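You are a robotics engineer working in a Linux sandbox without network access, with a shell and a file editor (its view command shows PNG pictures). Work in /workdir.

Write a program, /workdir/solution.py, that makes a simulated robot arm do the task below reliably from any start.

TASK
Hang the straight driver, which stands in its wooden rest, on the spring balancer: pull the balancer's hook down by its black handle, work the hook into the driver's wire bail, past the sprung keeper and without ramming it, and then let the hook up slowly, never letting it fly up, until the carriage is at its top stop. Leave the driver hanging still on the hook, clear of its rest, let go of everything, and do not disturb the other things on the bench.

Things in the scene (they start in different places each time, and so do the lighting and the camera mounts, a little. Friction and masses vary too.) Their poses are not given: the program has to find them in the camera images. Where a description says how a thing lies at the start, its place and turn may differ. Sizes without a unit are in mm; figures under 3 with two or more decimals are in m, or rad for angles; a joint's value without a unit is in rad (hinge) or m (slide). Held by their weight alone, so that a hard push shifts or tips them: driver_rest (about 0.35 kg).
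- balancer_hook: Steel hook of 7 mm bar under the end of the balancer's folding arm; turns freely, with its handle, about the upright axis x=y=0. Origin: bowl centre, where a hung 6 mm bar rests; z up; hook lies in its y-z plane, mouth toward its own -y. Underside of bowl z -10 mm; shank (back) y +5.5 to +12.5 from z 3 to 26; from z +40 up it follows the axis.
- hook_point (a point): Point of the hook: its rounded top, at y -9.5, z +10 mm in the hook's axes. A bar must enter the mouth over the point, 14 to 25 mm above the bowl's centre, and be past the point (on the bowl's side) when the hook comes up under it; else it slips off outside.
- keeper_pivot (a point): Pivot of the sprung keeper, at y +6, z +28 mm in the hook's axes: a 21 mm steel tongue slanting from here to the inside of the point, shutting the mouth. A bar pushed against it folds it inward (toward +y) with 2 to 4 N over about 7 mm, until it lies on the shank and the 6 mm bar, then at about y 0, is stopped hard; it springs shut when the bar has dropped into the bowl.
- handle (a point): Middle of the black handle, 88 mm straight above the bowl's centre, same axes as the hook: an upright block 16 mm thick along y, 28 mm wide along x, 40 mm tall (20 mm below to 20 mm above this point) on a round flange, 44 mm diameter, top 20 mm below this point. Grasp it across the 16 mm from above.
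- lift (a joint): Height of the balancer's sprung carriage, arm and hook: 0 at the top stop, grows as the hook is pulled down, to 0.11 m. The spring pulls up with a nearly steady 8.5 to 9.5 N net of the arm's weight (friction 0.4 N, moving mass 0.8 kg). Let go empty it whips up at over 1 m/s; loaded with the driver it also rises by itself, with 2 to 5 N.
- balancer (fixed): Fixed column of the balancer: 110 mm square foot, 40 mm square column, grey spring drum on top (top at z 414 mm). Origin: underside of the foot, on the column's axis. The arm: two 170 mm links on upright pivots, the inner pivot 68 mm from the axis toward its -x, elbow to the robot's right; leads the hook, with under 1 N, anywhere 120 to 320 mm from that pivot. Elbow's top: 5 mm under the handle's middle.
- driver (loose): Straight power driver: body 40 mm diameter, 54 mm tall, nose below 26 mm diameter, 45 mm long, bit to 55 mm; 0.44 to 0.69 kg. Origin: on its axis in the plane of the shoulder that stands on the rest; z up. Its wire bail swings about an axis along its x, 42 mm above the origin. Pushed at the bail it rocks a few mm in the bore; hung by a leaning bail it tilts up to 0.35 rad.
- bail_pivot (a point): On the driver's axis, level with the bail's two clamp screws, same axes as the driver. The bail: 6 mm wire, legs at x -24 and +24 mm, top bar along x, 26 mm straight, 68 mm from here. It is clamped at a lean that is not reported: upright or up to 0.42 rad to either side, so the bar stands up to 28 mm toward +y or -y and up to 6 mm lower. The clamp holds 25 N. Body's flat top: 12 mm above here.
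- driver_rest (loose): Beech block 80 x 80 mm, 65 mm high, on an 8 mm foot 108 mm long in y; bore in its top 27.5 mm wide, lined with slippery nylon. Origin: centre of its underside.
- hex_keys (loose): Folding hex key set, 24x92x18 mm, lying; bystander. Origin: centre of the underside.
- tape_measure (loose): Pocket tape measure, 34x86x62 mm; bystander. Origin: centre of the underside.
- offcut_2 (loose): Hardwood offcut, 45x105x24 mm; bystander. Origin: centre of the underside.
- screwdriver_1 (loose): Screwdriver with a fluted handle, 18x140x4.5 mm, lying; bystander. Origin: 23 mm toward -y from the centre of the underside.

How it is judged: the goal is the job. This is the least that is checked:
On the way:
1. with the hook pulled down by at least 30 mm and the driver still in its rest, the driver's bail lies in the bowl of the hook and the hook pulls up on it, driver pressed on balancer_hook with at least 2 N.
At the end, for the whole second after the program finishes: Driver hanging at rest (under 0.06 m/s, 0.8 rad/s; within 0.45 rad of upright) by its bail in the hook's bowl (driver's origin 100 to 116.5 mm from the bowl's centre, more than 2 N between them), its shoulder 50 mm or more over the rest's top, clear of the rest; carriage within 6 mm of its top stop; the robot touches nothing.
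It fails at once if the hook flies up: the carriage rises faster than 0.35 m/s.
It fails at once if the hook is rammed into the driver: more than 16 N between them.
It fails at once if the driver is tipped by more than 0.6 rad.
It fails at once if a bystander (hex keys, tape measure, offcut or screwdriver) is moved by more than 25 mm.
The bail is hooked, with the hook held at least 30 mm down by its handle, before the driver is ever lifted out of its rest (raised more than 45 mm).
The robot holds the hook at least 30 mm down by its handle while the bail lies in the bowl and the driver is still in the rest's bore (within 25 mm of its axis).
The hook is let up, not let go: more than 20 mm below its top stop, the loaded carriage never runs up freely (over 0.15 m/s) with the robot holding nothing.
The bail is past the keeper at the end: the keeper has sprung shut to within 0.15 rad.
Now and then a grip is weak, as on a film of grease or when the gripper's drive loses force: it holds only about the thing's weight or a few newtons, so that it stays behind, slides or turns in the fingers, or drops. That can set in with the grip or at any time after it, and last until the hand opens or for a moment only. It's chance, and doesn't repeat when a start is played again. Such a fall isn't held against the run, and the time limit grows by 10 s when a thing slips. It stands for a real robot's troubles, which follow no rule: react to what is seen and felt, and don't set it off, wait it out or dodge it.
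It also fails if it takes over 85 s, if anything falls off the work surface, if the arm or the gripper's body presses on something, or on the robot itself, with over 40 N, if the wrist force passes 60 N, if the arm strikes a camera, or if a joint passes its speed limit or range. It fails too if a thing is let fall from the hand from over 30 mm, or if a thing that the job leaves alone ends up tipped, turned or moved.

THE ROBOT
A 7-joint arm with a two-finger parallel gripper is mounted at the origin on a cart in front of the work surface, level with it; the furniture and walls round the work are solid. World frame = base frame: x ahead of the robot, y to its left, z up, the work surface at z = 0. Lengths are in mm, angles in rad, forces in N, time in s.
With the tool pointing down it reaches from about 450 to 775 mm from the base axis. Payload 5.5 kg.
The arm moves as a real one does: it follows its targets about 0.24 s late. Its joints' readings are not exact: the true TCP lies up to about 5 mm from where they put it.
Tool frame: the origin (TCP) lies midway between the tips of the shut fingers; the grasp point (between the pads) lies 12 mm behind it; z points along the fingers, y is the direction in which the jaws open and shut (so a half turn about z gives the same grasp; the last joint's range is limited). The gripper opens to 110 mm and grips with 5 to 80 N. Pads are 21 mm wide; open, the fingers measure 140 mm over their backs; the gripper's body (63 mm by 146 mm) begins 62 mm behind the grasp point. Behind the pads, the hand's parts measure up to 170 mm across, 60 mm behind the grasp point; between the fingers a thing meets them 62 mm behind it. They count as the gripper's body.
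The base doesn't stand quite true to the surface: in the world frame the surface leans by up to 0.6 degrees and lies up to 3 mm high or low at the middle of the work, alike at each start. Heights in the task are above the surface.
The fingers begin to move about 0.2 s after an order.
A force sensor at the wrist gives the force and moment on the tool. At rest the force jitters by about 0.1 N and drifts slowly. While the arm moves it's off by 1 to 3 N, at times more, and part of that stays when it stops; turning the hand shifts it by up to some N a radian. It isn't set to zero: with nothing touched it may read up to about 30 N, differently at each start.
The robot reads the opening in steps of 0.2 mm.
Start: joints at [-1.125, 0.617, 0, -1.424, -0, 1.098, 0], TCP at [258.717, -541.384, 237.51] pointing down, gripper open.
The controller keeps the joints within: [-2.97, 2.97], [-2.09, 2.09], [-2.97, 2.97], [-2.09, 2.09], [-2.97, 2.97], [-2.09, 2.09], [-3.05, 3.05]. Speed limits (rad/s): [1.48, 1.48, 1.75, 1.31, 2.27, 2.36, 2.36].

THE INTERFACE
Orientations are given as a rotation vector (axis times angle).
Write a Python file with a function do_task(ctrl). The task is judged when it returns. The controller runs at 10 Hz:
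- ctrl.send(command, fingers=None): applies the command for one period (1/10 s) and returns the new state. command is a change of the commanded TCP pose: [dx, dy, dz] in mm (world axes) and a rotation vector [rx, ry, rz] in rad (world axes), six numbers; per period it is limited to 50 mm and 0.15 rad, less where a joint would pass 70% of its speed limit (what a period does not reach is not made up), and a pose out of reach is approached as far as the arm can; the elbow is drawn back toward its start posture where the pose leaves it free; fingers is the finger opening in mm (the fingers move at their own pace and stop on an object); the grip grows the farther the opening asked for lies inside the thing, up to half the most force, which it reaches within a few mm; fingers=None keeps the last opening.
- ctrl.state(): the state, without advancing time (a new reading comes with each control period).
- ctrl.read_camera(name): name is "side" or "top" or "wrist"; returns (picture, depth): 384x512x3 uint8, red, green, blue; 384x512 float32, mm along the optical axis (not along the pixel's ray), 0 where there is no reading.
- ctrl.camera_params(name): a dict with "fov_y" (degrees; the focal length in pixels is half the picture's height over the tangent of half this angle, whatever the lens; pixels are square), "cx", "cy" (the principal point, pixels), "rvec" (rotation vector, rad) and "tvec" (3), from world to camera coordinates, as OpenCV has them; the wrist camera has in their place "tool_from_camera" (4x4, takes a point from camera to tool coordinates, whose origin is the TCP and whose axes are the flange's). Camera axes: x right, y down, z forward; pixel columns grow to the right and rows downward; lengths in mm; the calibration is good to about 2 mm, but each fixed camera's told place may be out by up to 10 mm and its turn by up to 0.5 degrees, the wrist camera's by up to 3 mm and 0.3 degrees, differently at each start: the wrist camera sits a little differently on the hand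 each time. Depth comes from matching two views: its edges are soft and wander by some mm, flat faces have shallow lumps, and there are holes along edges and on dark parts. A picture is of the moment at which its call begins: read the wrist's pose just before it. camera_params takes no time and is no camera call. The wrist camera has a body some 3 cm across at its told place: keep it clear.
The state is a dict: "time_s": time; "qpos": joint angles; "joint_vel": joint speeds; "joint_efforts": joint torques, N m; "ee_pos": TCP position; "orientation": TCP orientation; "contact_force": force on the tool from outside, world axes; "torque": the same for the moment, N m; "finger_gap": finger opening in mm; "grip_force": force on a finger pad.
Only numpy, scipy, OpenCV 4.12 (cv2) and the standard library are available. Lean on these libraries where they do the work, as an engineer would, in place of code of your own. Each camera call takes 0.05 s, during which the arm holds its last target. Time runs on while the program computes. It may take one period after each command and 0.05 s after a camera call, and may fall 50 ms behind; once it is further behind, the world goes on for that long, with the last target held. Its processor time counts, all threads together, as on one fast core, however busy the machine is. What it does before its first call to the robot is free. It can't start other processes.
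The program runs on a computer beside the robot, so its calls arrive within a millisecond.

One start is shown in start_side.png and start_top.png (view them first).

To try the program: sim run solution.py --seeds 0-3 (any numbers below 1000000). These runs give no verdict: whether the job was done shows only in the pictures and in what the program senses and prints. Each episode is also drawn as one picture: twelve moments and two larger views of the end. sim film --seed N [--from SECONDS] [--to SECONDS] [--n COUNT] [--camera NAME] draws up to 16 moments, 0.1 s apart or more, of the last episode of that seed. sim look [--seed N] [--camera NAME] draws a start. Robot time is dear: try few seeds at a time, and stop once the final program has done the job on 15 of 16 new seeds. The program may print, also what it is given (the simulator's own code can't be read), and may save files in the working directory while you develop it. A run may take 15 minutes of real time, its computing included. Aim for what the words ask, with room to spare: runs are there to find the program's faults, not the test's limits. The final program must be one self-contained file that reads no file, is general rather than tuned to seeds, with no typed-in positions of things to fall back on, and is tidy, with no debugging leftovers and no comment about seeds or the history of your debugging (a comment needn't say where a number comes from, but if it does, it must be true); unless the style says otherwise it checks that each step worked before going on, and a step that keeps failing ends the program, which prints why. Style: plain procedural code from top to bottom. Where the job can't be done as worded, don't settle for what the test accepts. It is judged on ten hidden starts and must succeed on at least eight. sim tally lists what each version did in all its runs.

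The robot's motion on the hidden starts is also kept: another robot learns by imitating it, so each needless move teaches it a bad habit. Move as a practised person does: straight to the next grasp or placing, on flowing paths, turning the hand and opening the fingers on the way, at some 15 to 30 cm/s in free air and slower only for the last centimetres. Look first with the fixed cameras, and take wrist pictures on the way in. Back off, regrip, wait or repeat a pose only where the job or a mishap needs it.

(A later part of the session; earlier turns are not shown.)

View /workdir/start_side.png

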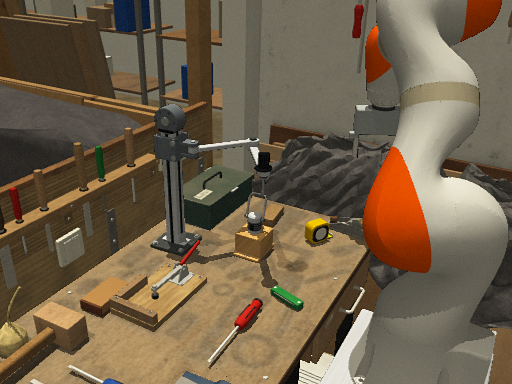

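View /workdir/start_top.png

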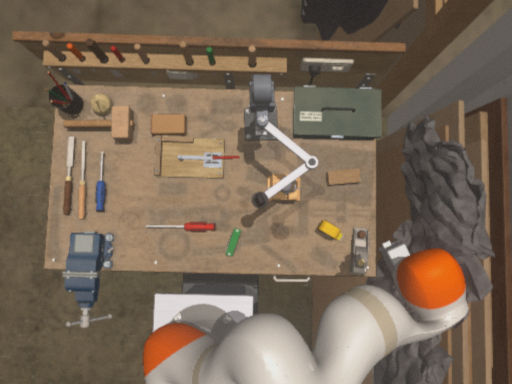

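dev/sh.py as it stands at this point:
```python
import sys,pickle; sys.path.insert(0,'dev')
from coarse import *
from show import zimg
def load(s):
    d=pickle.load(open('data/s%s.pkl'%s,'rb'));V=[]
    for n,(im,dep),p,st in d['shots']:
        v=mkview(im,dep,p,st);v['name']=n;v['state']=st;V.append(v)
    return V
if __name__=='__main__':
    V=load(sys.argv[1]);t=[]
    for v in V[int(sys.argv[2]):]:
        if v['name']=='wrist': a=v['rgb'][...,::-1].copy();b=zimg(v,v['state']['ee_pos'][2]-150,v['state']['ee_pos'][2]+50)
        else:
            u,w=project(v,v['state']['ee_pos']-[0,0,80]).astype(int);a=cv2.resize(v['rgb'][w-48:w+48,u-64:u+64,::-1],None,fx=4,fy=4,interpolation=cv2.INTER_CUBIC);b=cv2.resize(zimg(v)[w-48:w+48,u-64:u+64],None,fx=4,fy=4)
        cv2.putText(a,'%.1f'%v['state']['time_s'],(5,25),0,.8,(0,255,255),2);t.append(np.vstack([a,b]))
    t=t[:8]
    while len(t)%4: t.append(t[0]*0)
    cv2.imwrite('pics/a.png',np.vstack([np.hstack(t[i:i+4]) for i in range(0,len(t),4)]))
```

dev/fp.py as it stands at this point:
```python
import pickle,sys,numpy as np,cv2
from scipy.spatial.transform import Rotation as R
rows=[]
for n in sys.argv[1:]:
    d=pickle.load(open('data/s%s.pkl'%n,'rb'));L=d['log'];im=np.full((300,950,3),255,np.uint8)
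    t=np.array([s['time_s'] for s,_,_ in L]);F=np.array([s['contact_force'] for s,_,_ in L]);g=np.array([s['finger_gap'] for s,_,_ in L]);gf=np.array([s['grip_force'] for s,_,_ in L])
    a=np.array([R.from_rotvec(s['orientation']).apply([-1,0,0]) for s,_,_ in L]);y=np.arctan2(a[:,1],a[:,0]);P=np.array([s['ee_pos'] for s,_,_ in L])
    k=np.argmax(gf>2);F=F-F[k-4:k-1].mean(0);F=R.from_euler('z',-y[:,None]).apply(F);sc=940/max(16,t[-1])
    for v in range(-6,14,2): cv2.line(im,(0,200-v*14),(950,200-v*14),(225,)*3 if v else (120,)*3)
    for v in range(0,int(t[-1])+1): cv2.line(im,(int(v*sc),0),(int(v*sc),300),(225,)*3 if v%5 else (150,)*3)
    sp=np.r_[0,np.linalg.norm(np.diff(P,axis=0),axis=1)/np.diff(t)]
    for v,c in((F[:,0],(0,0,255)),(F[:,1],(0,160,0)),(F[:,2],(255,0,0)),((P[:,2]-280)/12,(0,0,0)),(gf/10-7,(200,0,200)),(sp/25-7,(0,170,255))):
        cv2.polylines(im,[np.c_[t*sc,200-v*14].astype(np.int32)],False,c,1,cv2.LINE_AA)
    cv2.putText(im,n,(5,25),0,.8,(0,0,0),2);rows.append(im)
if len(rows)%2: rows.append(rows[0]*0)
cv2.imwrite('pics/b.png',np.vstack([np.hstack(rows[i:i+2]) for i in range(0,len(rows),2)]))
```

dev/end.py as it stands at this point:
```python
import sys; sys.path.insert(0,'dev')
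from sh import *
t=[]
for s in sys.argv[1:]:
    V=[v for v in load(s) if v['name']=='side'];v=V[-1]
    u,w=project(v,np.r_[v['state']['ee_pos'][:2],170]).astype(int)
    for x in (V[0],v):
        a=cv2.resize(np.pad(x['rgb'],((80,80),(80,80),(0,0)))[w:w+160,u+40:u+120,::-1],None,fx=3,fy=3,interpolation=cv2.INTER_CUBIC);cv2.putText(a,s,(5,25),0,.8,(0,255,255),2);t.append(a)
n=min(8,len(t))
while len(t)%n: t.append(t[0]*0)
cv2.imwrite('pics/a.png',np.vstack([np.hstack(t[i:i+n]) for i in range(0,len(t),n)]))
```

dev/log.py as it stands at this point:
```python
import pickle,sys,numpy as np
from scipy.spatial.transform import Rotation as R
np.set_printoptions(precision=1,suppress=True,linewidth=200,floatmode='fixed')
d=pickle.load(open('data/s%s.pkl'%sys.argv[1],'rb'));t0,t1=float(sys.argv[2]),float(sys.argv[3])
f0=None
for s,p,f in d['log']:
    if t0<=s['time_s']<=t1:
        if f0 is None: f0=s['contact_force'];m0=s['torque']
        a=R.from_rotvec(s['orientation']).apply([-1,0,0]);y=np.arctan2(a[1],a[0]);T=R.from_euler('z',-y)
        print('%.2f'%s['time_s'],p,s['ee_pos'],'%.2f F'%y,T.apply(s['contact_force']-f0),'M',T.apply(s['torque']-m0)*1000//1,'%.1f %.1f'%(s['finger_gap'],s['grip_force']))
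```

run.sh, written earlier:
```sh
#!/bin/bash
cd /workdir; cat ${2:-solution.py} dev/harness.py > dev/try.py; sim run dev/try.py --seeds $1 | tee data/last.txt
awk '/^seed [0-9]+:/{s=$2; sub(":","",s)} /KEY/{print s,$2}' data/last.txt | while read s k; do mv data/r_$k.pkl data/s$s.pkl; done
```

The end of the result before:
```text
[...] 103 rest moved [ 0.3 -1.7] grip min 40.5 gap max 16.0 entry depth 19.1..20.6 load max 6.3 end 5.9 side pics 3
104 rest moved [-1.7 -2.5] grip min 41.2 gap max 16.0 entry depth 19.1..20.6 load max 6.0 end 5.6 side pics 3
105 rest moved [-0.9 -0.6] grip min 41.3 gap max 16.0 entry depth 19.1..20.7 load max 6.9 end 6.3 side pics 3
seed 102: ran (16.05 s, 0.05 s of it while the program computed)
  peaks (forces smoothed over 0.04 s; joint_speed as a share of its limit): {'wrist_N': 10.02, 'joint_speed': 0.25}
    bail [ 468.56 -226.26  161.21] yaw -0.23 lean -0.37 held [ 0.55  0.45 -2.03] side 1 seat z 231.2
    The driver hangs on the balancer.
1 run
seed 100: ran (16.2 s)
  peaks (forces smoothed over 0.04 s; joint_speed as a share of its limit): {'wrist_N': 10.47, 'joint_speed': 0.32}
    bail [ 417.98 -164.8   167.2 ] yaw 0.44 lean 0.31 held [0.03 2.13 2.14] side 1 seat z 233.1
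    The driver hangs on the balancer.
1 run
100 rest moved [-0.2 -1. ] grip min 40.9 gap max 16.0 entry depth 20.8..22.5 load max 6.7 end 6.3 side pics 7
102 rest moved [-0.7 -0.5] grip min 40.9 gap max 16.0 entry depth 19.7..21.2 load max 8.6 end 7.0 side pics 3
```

```bash
cd /workdir; python3 - <<'E'
import sys; sys.path.insert(0,'dev')
from sh import *
V=[v for v in load(100) if v['name']=='side'][1:]
for v in V:
    P=cloud(v)[0];P=P[(abs(P[:,2]-153)<25)&(np.linalg.norm(P[:,:2]-v['state']['ee_pos'][:2],axis=1)<50)];print('%.2f'%v['state']['time_s'],len(P),np.median(P,0).round(1),P.mean(0).round(1))
E
mk(){ cat > dev/inj.py; cat solution.py dev/inj.py > dev/s2.py; dev/run.sh $1 dev/s2.py | grep -v -e KEY -e drawn -e printed -e '1 run'; }
for p in "101 13" "103 9"; do set -- $p
mk $1 <<E

_th=thread_hook;_n=[0]
def thread_hook(arm,job):
    if not _n[0]: job.bail.bar=job.bail.bar+turn([0,$2,0],job.bail.yaw)
    _n[0]+=1
    return _th(arm,job)
E
done
mk 104 <<'E'

_st=step;_n=[0]
def step(arm,pos,yaw,fingers=None):
    if not _n[0] and arm.state['grip_force']>15 and pos[2]<275: fingers=16.2;_n[0]=1
    _st(arm,pos,yaw,fingers)
E
mk 105 <<'E'

_rh=reach_handle
def reach_handle(arm,job):
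    _rh(arm,job);grasp_handle(arm,job);y=arm.yaw
    glide(arm,arm.pos,50,yaw=y+np.pi/2);let_go(arm,job);glide(arm,arm.pos,50,yaw=y-np.pi/2);hold(arm,4);look_at_handle(arm,job)
    glide(arm,job.flange-8*UP,50,fingers=28);hold(arm,6,8);glide(arm,arm.pos,50,yaw=y);hold(arm,3);let_go(arm,job);job.handle_yaw=y;job.driver_views=job.driver_views[:2]
E
python3 dev/fp.py 101 103 104 105; python3 dev/end.py 101 103 104 105
```

View /workdir/pics/b.png

View /workdir/pics/a.png

```text
13.95 264 [ 433.7 -183.4  153.4] [ 436.8 -188.4  152.6]
14.10 234 [ 432.8 -185.1  153.6] [ 436.1 -189.4  152.5]
14.25 221 [ 435.  -185.2  154.5] [ 436.8 -189.5  153.3]
14.40 230 [ 433.7 -182.4  153. ] [ 436.2 -186.4  152.1]
14.55 222 [ 434.4 -184.1  156. ] [ 436.5 -186.7  152.9]
14.70 223 [ 433.9 -184.6  155.5] [ 436.8 -188.8  153.2]
14.85 237 [ 432.9 -183.7  155.7] [ 435.7 -186.8  153.9]
seed 101: ran (20.05 s)
  peaks (forces smoothed over 0.04 s; joint_speed as a share of its limit): {'wrist_N': 10.81, 'joint_speed': 0.24}
    Not hooked: the hook came up empty
    bail [ 468.61 -261.08  169.86] yaw 0.38 lean -0.08 held [0.53 1.69 2.45] side 1 seat z 235.4
    The driver hangs on the balancer.
seed 103: ran (19.8 s)
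  peaks (forces smoothed over 0.04 s; joint_speed as a share of its limit): {'wrist_N': 10.54, 'joint_speed': 0.25}
    Not hooked: the hook came up empty
    bail [ 458.84 -324.67  168.74] yaw -0.07 lean 0.03 held [ 0.35 -1.33  1.11] side 1 seat z 235.6
    The driver hangs on the balancer.
seed 104: ran (20.8 s)
  peaks (forces smoothed over 0.04 s; joint_speed as a share of its limit): {'wrist_N': 9.76, 'joint_speed': 0.24}
    Not hooked: the hook was held up, or the grip gave, on the way down
    bail [ 411.31 -260.63  169.  ] yaw -0.45 lean -0.18 held [0.69 2.77 2.01] side 1 seat z 235.0
    The driver hangs on the balancer.
seed 105: ran (37.45 s)
  peaks (forces smoothed over 0.04 s; joint_speed as a share of its limit): {'wrist_N': 15.02, 'joint_speed': 0.49}
    No good hold of the handle.
    No good hold of the handle.
    No good hold of the handle.
    Stopped: the handle could not be found or gripped
```

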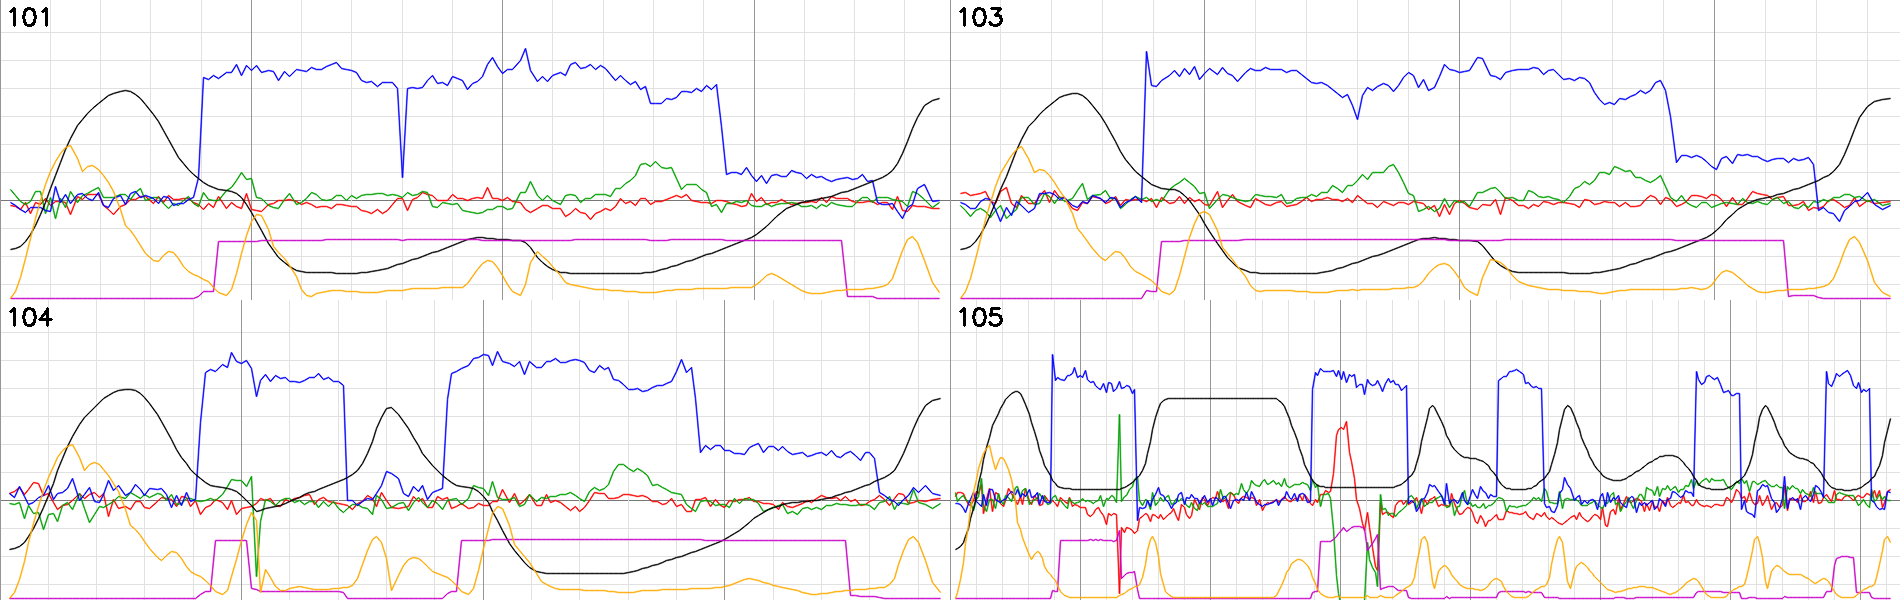

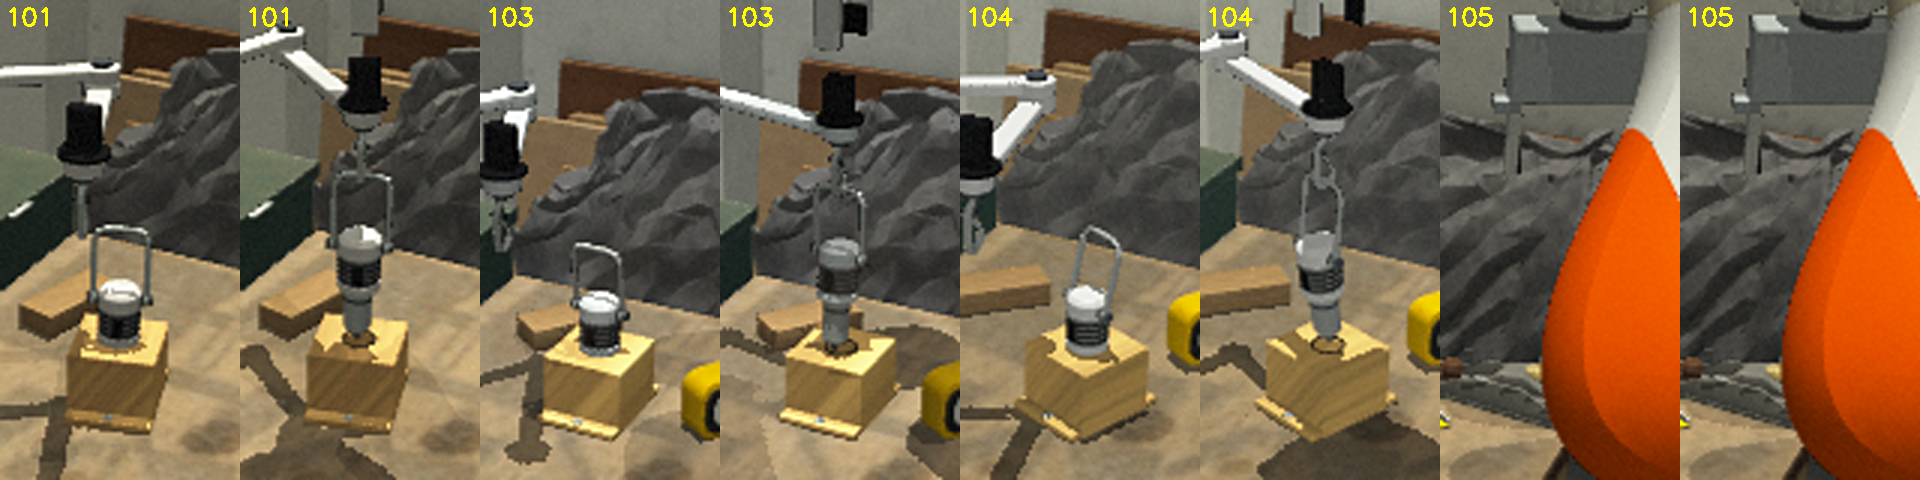

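```bash
cd /workdir; python3 dev/log.py 105 3.8 24 | awk 'NR%2==0' | cut -c1-140; python3 - <<'E'
import sys; sys.path.insert(0,'dev')
from sh import *
V=[v for v in load(105) if v['name']=='wrist'][2:];t=[]
for v in V[:8]:
    a=v['rgb'][...,::-1].copy();cv2.putText(a,'%.1f'%v['state']['time_s'],(5,25),0,.8,(0,255,255),2);t.append(a)
while len(t)%4: t.append(t[0]*0)
cv2.imwrite('pics/a.png',np.vstack([np.hstack(t[i:i+4]) for i in range(0,len(t),4)]))
E
```

View /workdir/pics/a.png

```text
3.95 [ 475.2 -125.8  289.1] [ 475.2 -125.8  297.1] 0.03 F [ 0.1  0.4 10.6] M [260.0 105.0  12.0] 26.1 5.3
4.15 [ 475.2 -125.8  289.1] [ 475.3 -125.8  291.7] 0.03 F [-0.3  0.3  9.0] M [213.0 104.0  -2.0] 26.1 4.4
4.40 [ 475.2 -125.8  289.1] [ 475.3 -125.8  289.8] 0.03 F [ 0.1 -0.1  8.8] M [466.0 172.0  10.0] 16.0 41.3
4.60 [ 475.2 -125.8  289.1] [ 475.3 -125.8  289.4] 0.05 F [0.3 0.3 9.1] M [490.0 183.0   0.0] 16.0 41.3
4.80 [ 475.2 -125.8  289.1] [ 475.3 -125.8  289.4] 0.13 F [-0.1  0.0  9.6] M [506.0 199.0  -2.0] 16.0 41.2
5.00 [ 475.2 -125.8  289.1] [ 475.3 -125.8  289.3] 0.27 F [-0.3  0.1  9.1] M [598.0 208.0  30.0] 16.0 41.0
5.20 [ 475.2 -125.8  289.1] [ 475.2 -125.8  289.3] 0.45 F [-0.3  0.1  9.5] M [721.0 173.0 104.0] 16.0 40.7
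5.40 [ 475.2 -125.8  289.1] [ 475.2 -125.8  289.3] 0.67 F [-0.9 -0.0  8.6] M [749.0 100.0 149.0] 16.0 41.4
5.60 [ 475.2 -125.8  289.1] [ 475.2 -125.8  289.3] 0.90 F [-0.4 -0.1  8.4] M [765.0  39.0 197.0] 16.0 41.5
5.80 [ 475.2 -125.8  289.1] [ 475.2 -125.8  289.3] 1.12 F [-0.5  0.3  8.1] M [752.0   3.0 286.0] 16.0 41.5
6.00 [ 475.2 -125.8  289.1] [ 475.1 -125.8  289.3] 1.31 F [-1.5  0.1  7.9] M [726.0 -33.0 360.0] 16.0 41.2
6.20 [ 475.2 -125.8  289.1] [ 475.1 -125.8  289.3] 1.47 F [-0.9  0.2  8.5] M [726.0   2.0 413.0] 16.0 41.0
6.40 [ 475.2 -125.8  289.4] [ 475.1 -125.8  289.3] 1.56 F [-0.8 -0.3  8.2] M [636.0 -25.0 440.0] 16.0 41.0
6.60 [ 475.2 -125.8  291.4] [ 475.3 -125.9  289.8] 1.59 F [-1.7 -0.2  8.2] M [ 35.0 524.0 410.0] 22.9 13.7
6.80 [ 475.2 -125.8  294.9] [ 475.2 -125.9  291.6] 1.60 F [-1.7  0.2  8.4] M [212.0 514.0 280.0] 24.1 17.4
7.00 [ 475.2 -125.8  299.4] [ 475.2 -125.9  294.9] 1.60 F [-1.9  0.8  7.8] M [224.0 539.0 215.0] 24.1 18.5
7.20 [ 475.2 -125.8  304.3] [ 475.1 -125.9  298.9] 1.60 F [-1.9  1.6 -1.2] M [163.0 566.0 376.0] 24.1 6.0
7.40 [ 475.2 -125.8  319.4] [ 475.1 -125.8  305.0] 1.60 F [-0.9 -0.5 -0.4] M [-172.0  558.0  468.0] 24.1 0.0
7.60 [ 475.2 -125.8  344.4] [ 475.3 -125.9  319.4] 1.60 F [-0.8 -0.2  0.1] M [-153.0  583.0  465.0] 39.6 0.0
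7.80 [ 475.2 -125.8  364.1] [ 475.4 -126.0  340.8] 1.60 F [-0.8  0.4  0.2] M [-191.0  568.0  442.0] 40.1 0.0
8.00 [ 475.2 -125.8  367.3] [ 475.4 -125.9  358.2] 1.60 F [-1.0 -0.3  1.1] M [-186.0  568.0  454.0] 40.1 0.0
8.20 [ 475.2 -125.8  367.3] [ 475.2 -125.8  365.0] 1.59 F [-1.1 -0.2  0.5] M [-188.0  572.0  461.0] 40.1 0.0
8.40 [ 475.2 -125.8  367.3] [ 475.2 -125.8  366.8] 1.55 F [-0.8  0.2  0.1] M [-181.0  540.0  444.0] 40.1 0.0
8.60 [ 475.2 -125.8  367.3] [ 475.2 -125.8  367.2] 1.47 F [-0.3 -0.4 -0.1] M [-192.0  511.0  421.0] 40.1 0.0
8.80 [ 475.2 -125.8  367.3] [ 475.2 -125.8  367.3] 1.35 F [-1.2 -0.2  0.6] M [-214.0  465.0  401.0] 40.1 0.0
9.00 [ 475.2 -125.8  367.3] [ 475.2 -125.8  367.3] 1.21 F [-0.3 -0.1 -0.1] M [-209.0  412.0  346.0] 40.1 0.0
9.20 [ 475.2 -125.8  367.3] [ 475.2 -125.8  367.3] 1.04 F [-1.0 -0.5  0.3] M [-219.0  356.0  299.0] 40.1 0.0
9.40 [ 475.2 -125.8  367.3] [ 475.2 -125.8  367.3] 0.84 F [ 0.3 -0.5  0.3] M [-210.0  259.0  223.0] 40.1 0.0
9.60 [ 475.2 -125.8  367.3] [ 475.2 -125.8  367.3] 0.63 F [-0.4 -0.0 -0.0] M [-186.0  181.0  168.0] 40.1 0.0
9.80 [ 475.2 -125.8  367.3] [ 475.2 -125.8  367.3] 0.41 F [0.3 0.0 0.5] M [-118.0  102.0   92.0] 40.1 0.0
10.00 [ 475.2 -125.8  367.3] [ 475.2 -125.8  367.3] 0.18 F [ 0.2 -0.3  0.3] M [-69.0  47.0  32.0] 40.1 0.0
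10.20 [ 475.2 -125.8  367.3] [ 475.2 -125.8  367.3] -0.05 F [ 0.2 -0.1  0.4] M [ 36.0   7.0 -10.0] 40.1 0.0
10.40 [ 475.2 -125.8  367.3] [ 475.2 -125.8  367.3] -0.29 F [0.0 1.0 0.0] M [114.0 -24.0 -38.0] 40.1 0.0
10.60 [ 475.2 -125.8  367.3] [ 475.2 -125.8  367.3] -0.51 F [0.0 0.5 0.4] M [211.0 -38.0 -51.0] 40.1 0.0
10.80 [ 475.2 -125.8  367.3] [ 475.2 -125.8  367.3] -0.73 F [ 0.4  0.8 -0.4] M [291.0 -26.0 -56.0] 40.1 0.0
11.00 [ 475.2 -125.8  367.3] [ 475.2 -125.8  367.3] -0.93 F [-0.3  0.8  0.2] M [373.0   5.0 -53.0] 40.1 0.0
11.20 [ 475.2 -125.8  367.3] [ 475.2 -125.8  367.3] -1.10 F [-0.0  1.4  0.3] M [437.0  49.0 -27.0] 40.1 0.0
11.40 [ 475.2 -125.8  367.3] [ 475.2 -125.8  367.3] -1.26 F [-0.0  0.7  0.7] M [476.0  95.0   0.0] 40.1 0.0
11.60 [ 475.2 -125.8  367.3] [ 475.2 -125.8  367.3] -1.38 F [-0.0  1.6  0.8] M [518.0 128.0   4.0] 40.1 0.0
11.80 [ 475.2 -125.8  367.3] [ 475.2 -125.8  367.3] -1.47 F [-0.6  1.2  0.0] M [526.0 139.0  38.0] 40.1 0.0
12.00 [ 475.2 -125.8  367.3] [ 475.2 -125.8  367.3] -1.52 F [-1.0  1.5 -0.3] M [539.0 165.0  55.0] 40.1 0.0
12.20 [ 475.2 -125.8  367.3] [ 475.2 -125.8  367.3] -1.54 F [-0.4  1.2 -0.1] M [530.0 167.0  62.0] 40.1 0.0
12.45 [ 475.1 -125.8  366.5] [ 475.2 -125.8  367.3] -1.54 F [-0.4  1.6  0.0] M [550.0 165.0  42.0] 40.1 0.0
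12.65 [ 474.6 -125.9  360.2] [ 475.0 -125.8  365.7] -1.54 F [-0.4  1.4 -0.2] M [546.0 166.0  63.0] 29.8 0.0
12.85 [ 473.7 -126.0  349.5] [ 474.6 -125.9  360.0] -1.54 F [-0.0  1.7  0.4] M [529.0 162.0  64.0] 28.0 0.0
13.05 [ 472.6 -126.2  336.1] [ 473.8 -126.0  350.3] -1.54 F [-0.4  1.1  0.4] M [536.0 179.0  74.0] 28.0 0.0
13.25 [ 471.4 -126.4  321.8] [ 472.8 -126.2  337.7] -1.54 F [-0.2  1.3  0.6] M [563.0 211.0  57.0] 28.0 0.0
13.45 [ 470.2 -126.5  308.4] [ 471.7 -126.4  323.9] -1.54 F [0.1 1.3 0.6] M [540.0 179.0  69.0] 28.0 0.0
13.65 [ 469.3 -126.7  297.7] [ 470.5 -126.5  310.8] -1.54 F [0.1 1.3 0.6] M [552.0 189.0  62.0] 28.0 0.0
13.85 [ 468.8 -126.7  291.5] [ 469.6 -126.7  300.2] -1.54 F [-0.5  0.9  0.1] M [563.0 176.0  67.0] 28.0 0.0
14.05 [ 468.7 -126.7  290.6] [ 469.2 -126.8  293.9] -1.54 F [-0.2  1.1  9.3] M [463.0 252.0  75.0] 28.0 4.5
14.25 [ 468.7 -126.7  290.6] [ 468.9 -126.8  291.6] -1.54 F [ 0.1 -0.3  9.6] M [-210.0   63.0  -63.0] 16.0 40.2
14.45 [ 468.7 -126.7  290.6] [ 468.8 -126.8  291.0] -1.54 F [0.4 0.5 9.4] M [-128.0   29.0  -30.0] 16.0 40.0
14.65 [ 468.7 -126.7  290.6] [ 468.8 -126.8  290.9] -1.54 F [0.4 0.3 9.4] M [-148.0   39.0  -81.0] 16.0 40.2
14.85 [ 468.7 -126.7  290.6] [ 468.5 -127.0  290.8] -1.52 F [ 4.3 -5.3  9.0] M [-1013.0  -476.0 -1081.0] 16.0 43.6
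15.05 [ 468.7 -126.7  290.6] [ 468.3 -127.2  290.7] -1.44 F [ 4.9 -7.5  8.8] M [-1398.0  -644.0 -1485.0] 17.2 47.9
15.25 [ 468.7 -126.7  290.6] [ 468.2 -127.3  290.7] -1.31 F [ 5.4 -8.4  8.6] M [-1476.0  -760.0 -1527.0] 19.9 47.7
15.45 [ 468.7 -126.7  290.6] [ 468.3 -127.3  290.7] -1.12 F [ 2.6 -9.0  9.0] M [-1602.0  -239.0 -1595.0] 23.1 50.1
15.65 [ 468.7 -126.7  290.6] [ 468.3 -127.3  290.7] -0.91 F [-0.1 -8.6  8.3] M [-1610.0    85.0 -1527.0] 25.8 51.1
15.85 [ 468.7 -126.7  290.6] [ 468.4 -127.2  290.7] -0.68 F [-1.8 -8.8  8.4] M [-1433.0   392.0 -1374.0] 27.6 50.2
16.05 [ 468.7 -126.7  290.6] [ 468.7 -127.0  290.8] -0.45 F [-0.9 -2.7  8.8] M [-408.0  247.0 -571.0] 25.6 33.9
16.25 [ 468.7 -126.7  290.6] [ 468.6 -127.1  290.8] -0.26 F [-3.3 -4.5  8.4] M [-737.0  588.0 -911.0] 23.6 38.8
16.45 [ 468.7 -126.7  290.6] [ 468.5 -127.2  290.7] -0.11 F [-4.9 -5.9  8.7] M [ -875.0  1001.0 -1293.0] 22.9 45.0
16.65 [ 468.7 -126.7  290.6] [ 468.9 -126.8  290.8] -0.01 F [-0.9 -0.4  8.0] M [ -71.0   87.0 -138.0] 8.9 7.1
16.85 [ 468.7 -126.7  290.6] [ 468.9 -126.9  290.8] 0.02 F [-0.8 -0.8  8.9] M [-138.0  174.0 -206.0] 8.1 8.0
17.05 [ 468.7 -126.7  291.8] [ 468.9 -126.9  291.0] 0.03 F [-1.1 -0.7  8.8] M [-149.0  176.0 -222.0] 8.1 8.1
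17.25 [ 468.7 -126.7  295.0] [ 468.9 -126.9  292.3] 0.03 F [ 0.0 -0.6  8.5] M [-37.0 -11.0 -94.0] 23.6 5.6
17.45 [ 468.7 -126.7  299.4] [ 468.9 -126.8  295.1] 0.03 F [-0.2 -0.3  8.2] M [-52.0 -48.0 -86.0] 23.9 5.4
17.65 [ 468.7 -126.7  304.3] [ 468.8 -126.8  299.0] 0.03 F [-0.2  0.4 -0.0] M [ 3.0  3.0 12.0] 23.9 0.0
17.85 [ 468.7 -126.7  319.4] [ 468.7 -126.8  305.0] 0.03 F [ 0.1  0.3 -0.1] M [  6.0  25.0 -10.0] 24.1 0.0
18.05 [ 468.7 -126.7  344.4] [ 468.9 -126.8  319.5] 0.03 F [-0.2  0.2 -0.3] M [-8.0 -2.0 16.0] 39.6 0.0
18.25 [ 468.7 -126.7  364.1] [ 469.0 -126.9  340.8] 0.03 F [ 0.2 -0.2  0.4] M [ 0.0  3.0 21.0] 40.1 0.0
18.45 [ 468.7 -126.7  363.7] [ 469.0 -126.8  358.0] 0.03 F [0.2 0.1 1.3] M [-15.0   2.0  16.0] 40.1 0.0
18.65 [ 468.7 -126.7  346.6] [ 468.9 -126.8  359.3] 0.03 F [0.4 0.3 1.2] M [-3.0 25.0 -9.0] 40.1 0.0
18.90 [ 469.4 -126.9  333.2] [ 468.9 -126.8  346.9] 0.03 F [-0.2  0.6  0.5] M [-11.0  10.0  -2.0] 40.1 0.0
19.10 [ 471.2 -127.3  324.4] [ 469.6 -127.0  335.5] 0.08 F [-0.3 -0.3  1.4] M [-76.0  96.0  10.0] 26.3 1.0
19.30 [ 473.7 -127.8  319.1] [ 471.1 -127.3  326.5] 0.19 F [0.6 0.2 0.2] M [-68.0  75.0  27.0] 26.1 0.0
19.50 [ 476.8 -128.5  316.5] [ 473.5 -127.8  320.7] 0.36 F [-0.5 -0.2 -0.1] M [-127.0  153.0   86.0] 26.1 0.2
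19.70 [ 480.1 -129.3  315.6] [ 476.4 -128.5  317.5] 0.56 F [-0.7  0.4  0.7] M [-173.0  244.0  139.0] 26.1 0.2
19.90 [ 483.3 -130.0  315.4] [ 479.6 -129.2  316.0] 0.78 F [-0.3 -0.3 -0.1] M [-206.0  297.0  201.0] 26.1 0.2
20.10 [ 486.2 -130.6  314.9] [ 482.8 -129.9  315.5] 1.00 F [-0.6 -0.5  0.9] M [-216.0  401.0  275.0] 26.1 0.2
20.30 [ 488.4 -131.1  313.2] [ 485.6 -130.5  314.8] 1.20 F [-1.4 -0.6  0.3] M [-211.0  468.0  344.0] 26.1 0.2
20.50 [ 489.6 -131.4  309.3] [ 487.8 -131.0  313.1] 1.35 F [-1.2 -0.3  0.8] M [-231.0  536.0  412.0] 26.1 0.2
20.70 [ 489.8 -131.4  302.6] [ 489.2 -131.3  309.3] 1.44 F [-1.2 -0.5  0.3] M [-194.0  548.0  416.0] 26.1 0.1
20.90 [ 489.8 -131.4  295.2] [ 489.6 -131.4  303.3] 1.47 F [-1.0 -0.4  0.4] M [-190.0  558.0  435.0] 26.1 0.1
21.10 [ 489.8 -131.4  288.8] [ 489.9 -131.4  296.5] 1.48 F [-1.1  0.0  8.7] M [-326.0  474.0  418.0] 26.1 4.2
21.30 [ 489.8 -131.4  288.8] [ 490.0 -131.5  291.4] 1.48 F [-1.1 -0.1  9.0] M [-304.0  477.0  407.0] 26.1 4.6
21.50 [ 489.8 -131.4  288.8] [ 490.0 -131.4  289.6] 1.48 F [-0.7 -0.5  9.4] M [-344.0  429.0  454.0] 8.4 4.5
21.70 [ 489.8 -131.4  288.8] [ 490.0 -131.4  289.2] 1.48 F [-0.7 -0.6  9.5] M [-327.0  435.0  447.0] 8.1 4.5
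21.90 [ 489.8 -131.4  288.8] [ 490.0 -131.4  289.1] 1.48 F [-0.8 -0.6  9.4] M [-337.0  415.0  444.0] 8.1 4.5
22.15 [ 489.8 -131.4  289.8] [ 490.0 -131.4  289.2] 1.48 F [-0.6 -0.5  8.5] M [-291.0  429.0  451.0] 8.1 4.1
22.35 [ 489.8 -131.4  292.6] [ 490.0 -131.5  290.3] 1.48 F [-1.0 -0.2  8.3] M [-273.0  500.0  433.0] 23.6 4.2
22.55 [ 489.8 -131.4  296.7] [ 490.0 -131.5  292.8] 1.48 F [-0.7 -0.1  8.3] M [-289.0  506.0  421.0] 24.1 4.2
22.75 [ 489.8 -131.4  301.5] [ 490.0 -131.5  296.6] 1.48 F [-0.9 -0.2  8.1] M [-340.0  524.0  396.0] 24.1 4.2
22.95 [ 489.8 -131.4  309.3] [ 489.8 -131.4  301.0] 1.48 F [-0.9  0.5 -0.3] M [-192.0  534.0  429.0] 24.1 0.1
23.15 [ 489.8 -131.4  331.2] [ 489.8 -131.4  310.6] 1.48 F [-1.0 -0.3 -0.6] M [-139.0  589.0  429.0] 37.1 0.1
23.35 [ 489.8 -131.4  355.5] [ 490.0 -131.5  329.5] 1.48 F [-1.4 -0.4 -0.2] M [-177.0  582.0  436.0] 39.9 0.1
23.55 [ 489.8 -131.4  367.0] [ 490.1 -131.5  350.5] 1.48 F [-1.4 -0.8  0.9] M [-187.0  515.0  449.0] 40.1 0.0
23.75 [ 489.8 -131.4  355.2] [ 490.0 -131.5  360.6] 1.48 F [-1.2 -0.0  1.3] M [-192.0  505.0  426.0] 40.1 0.0
24.00 [ 489.8 -131.4  338.6] [ 489.8 -131.4  352.0] 1.48 F [-0.8 -0.1  0.1] M [-208.0  516.0  430.0] 40.1 0.0
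```

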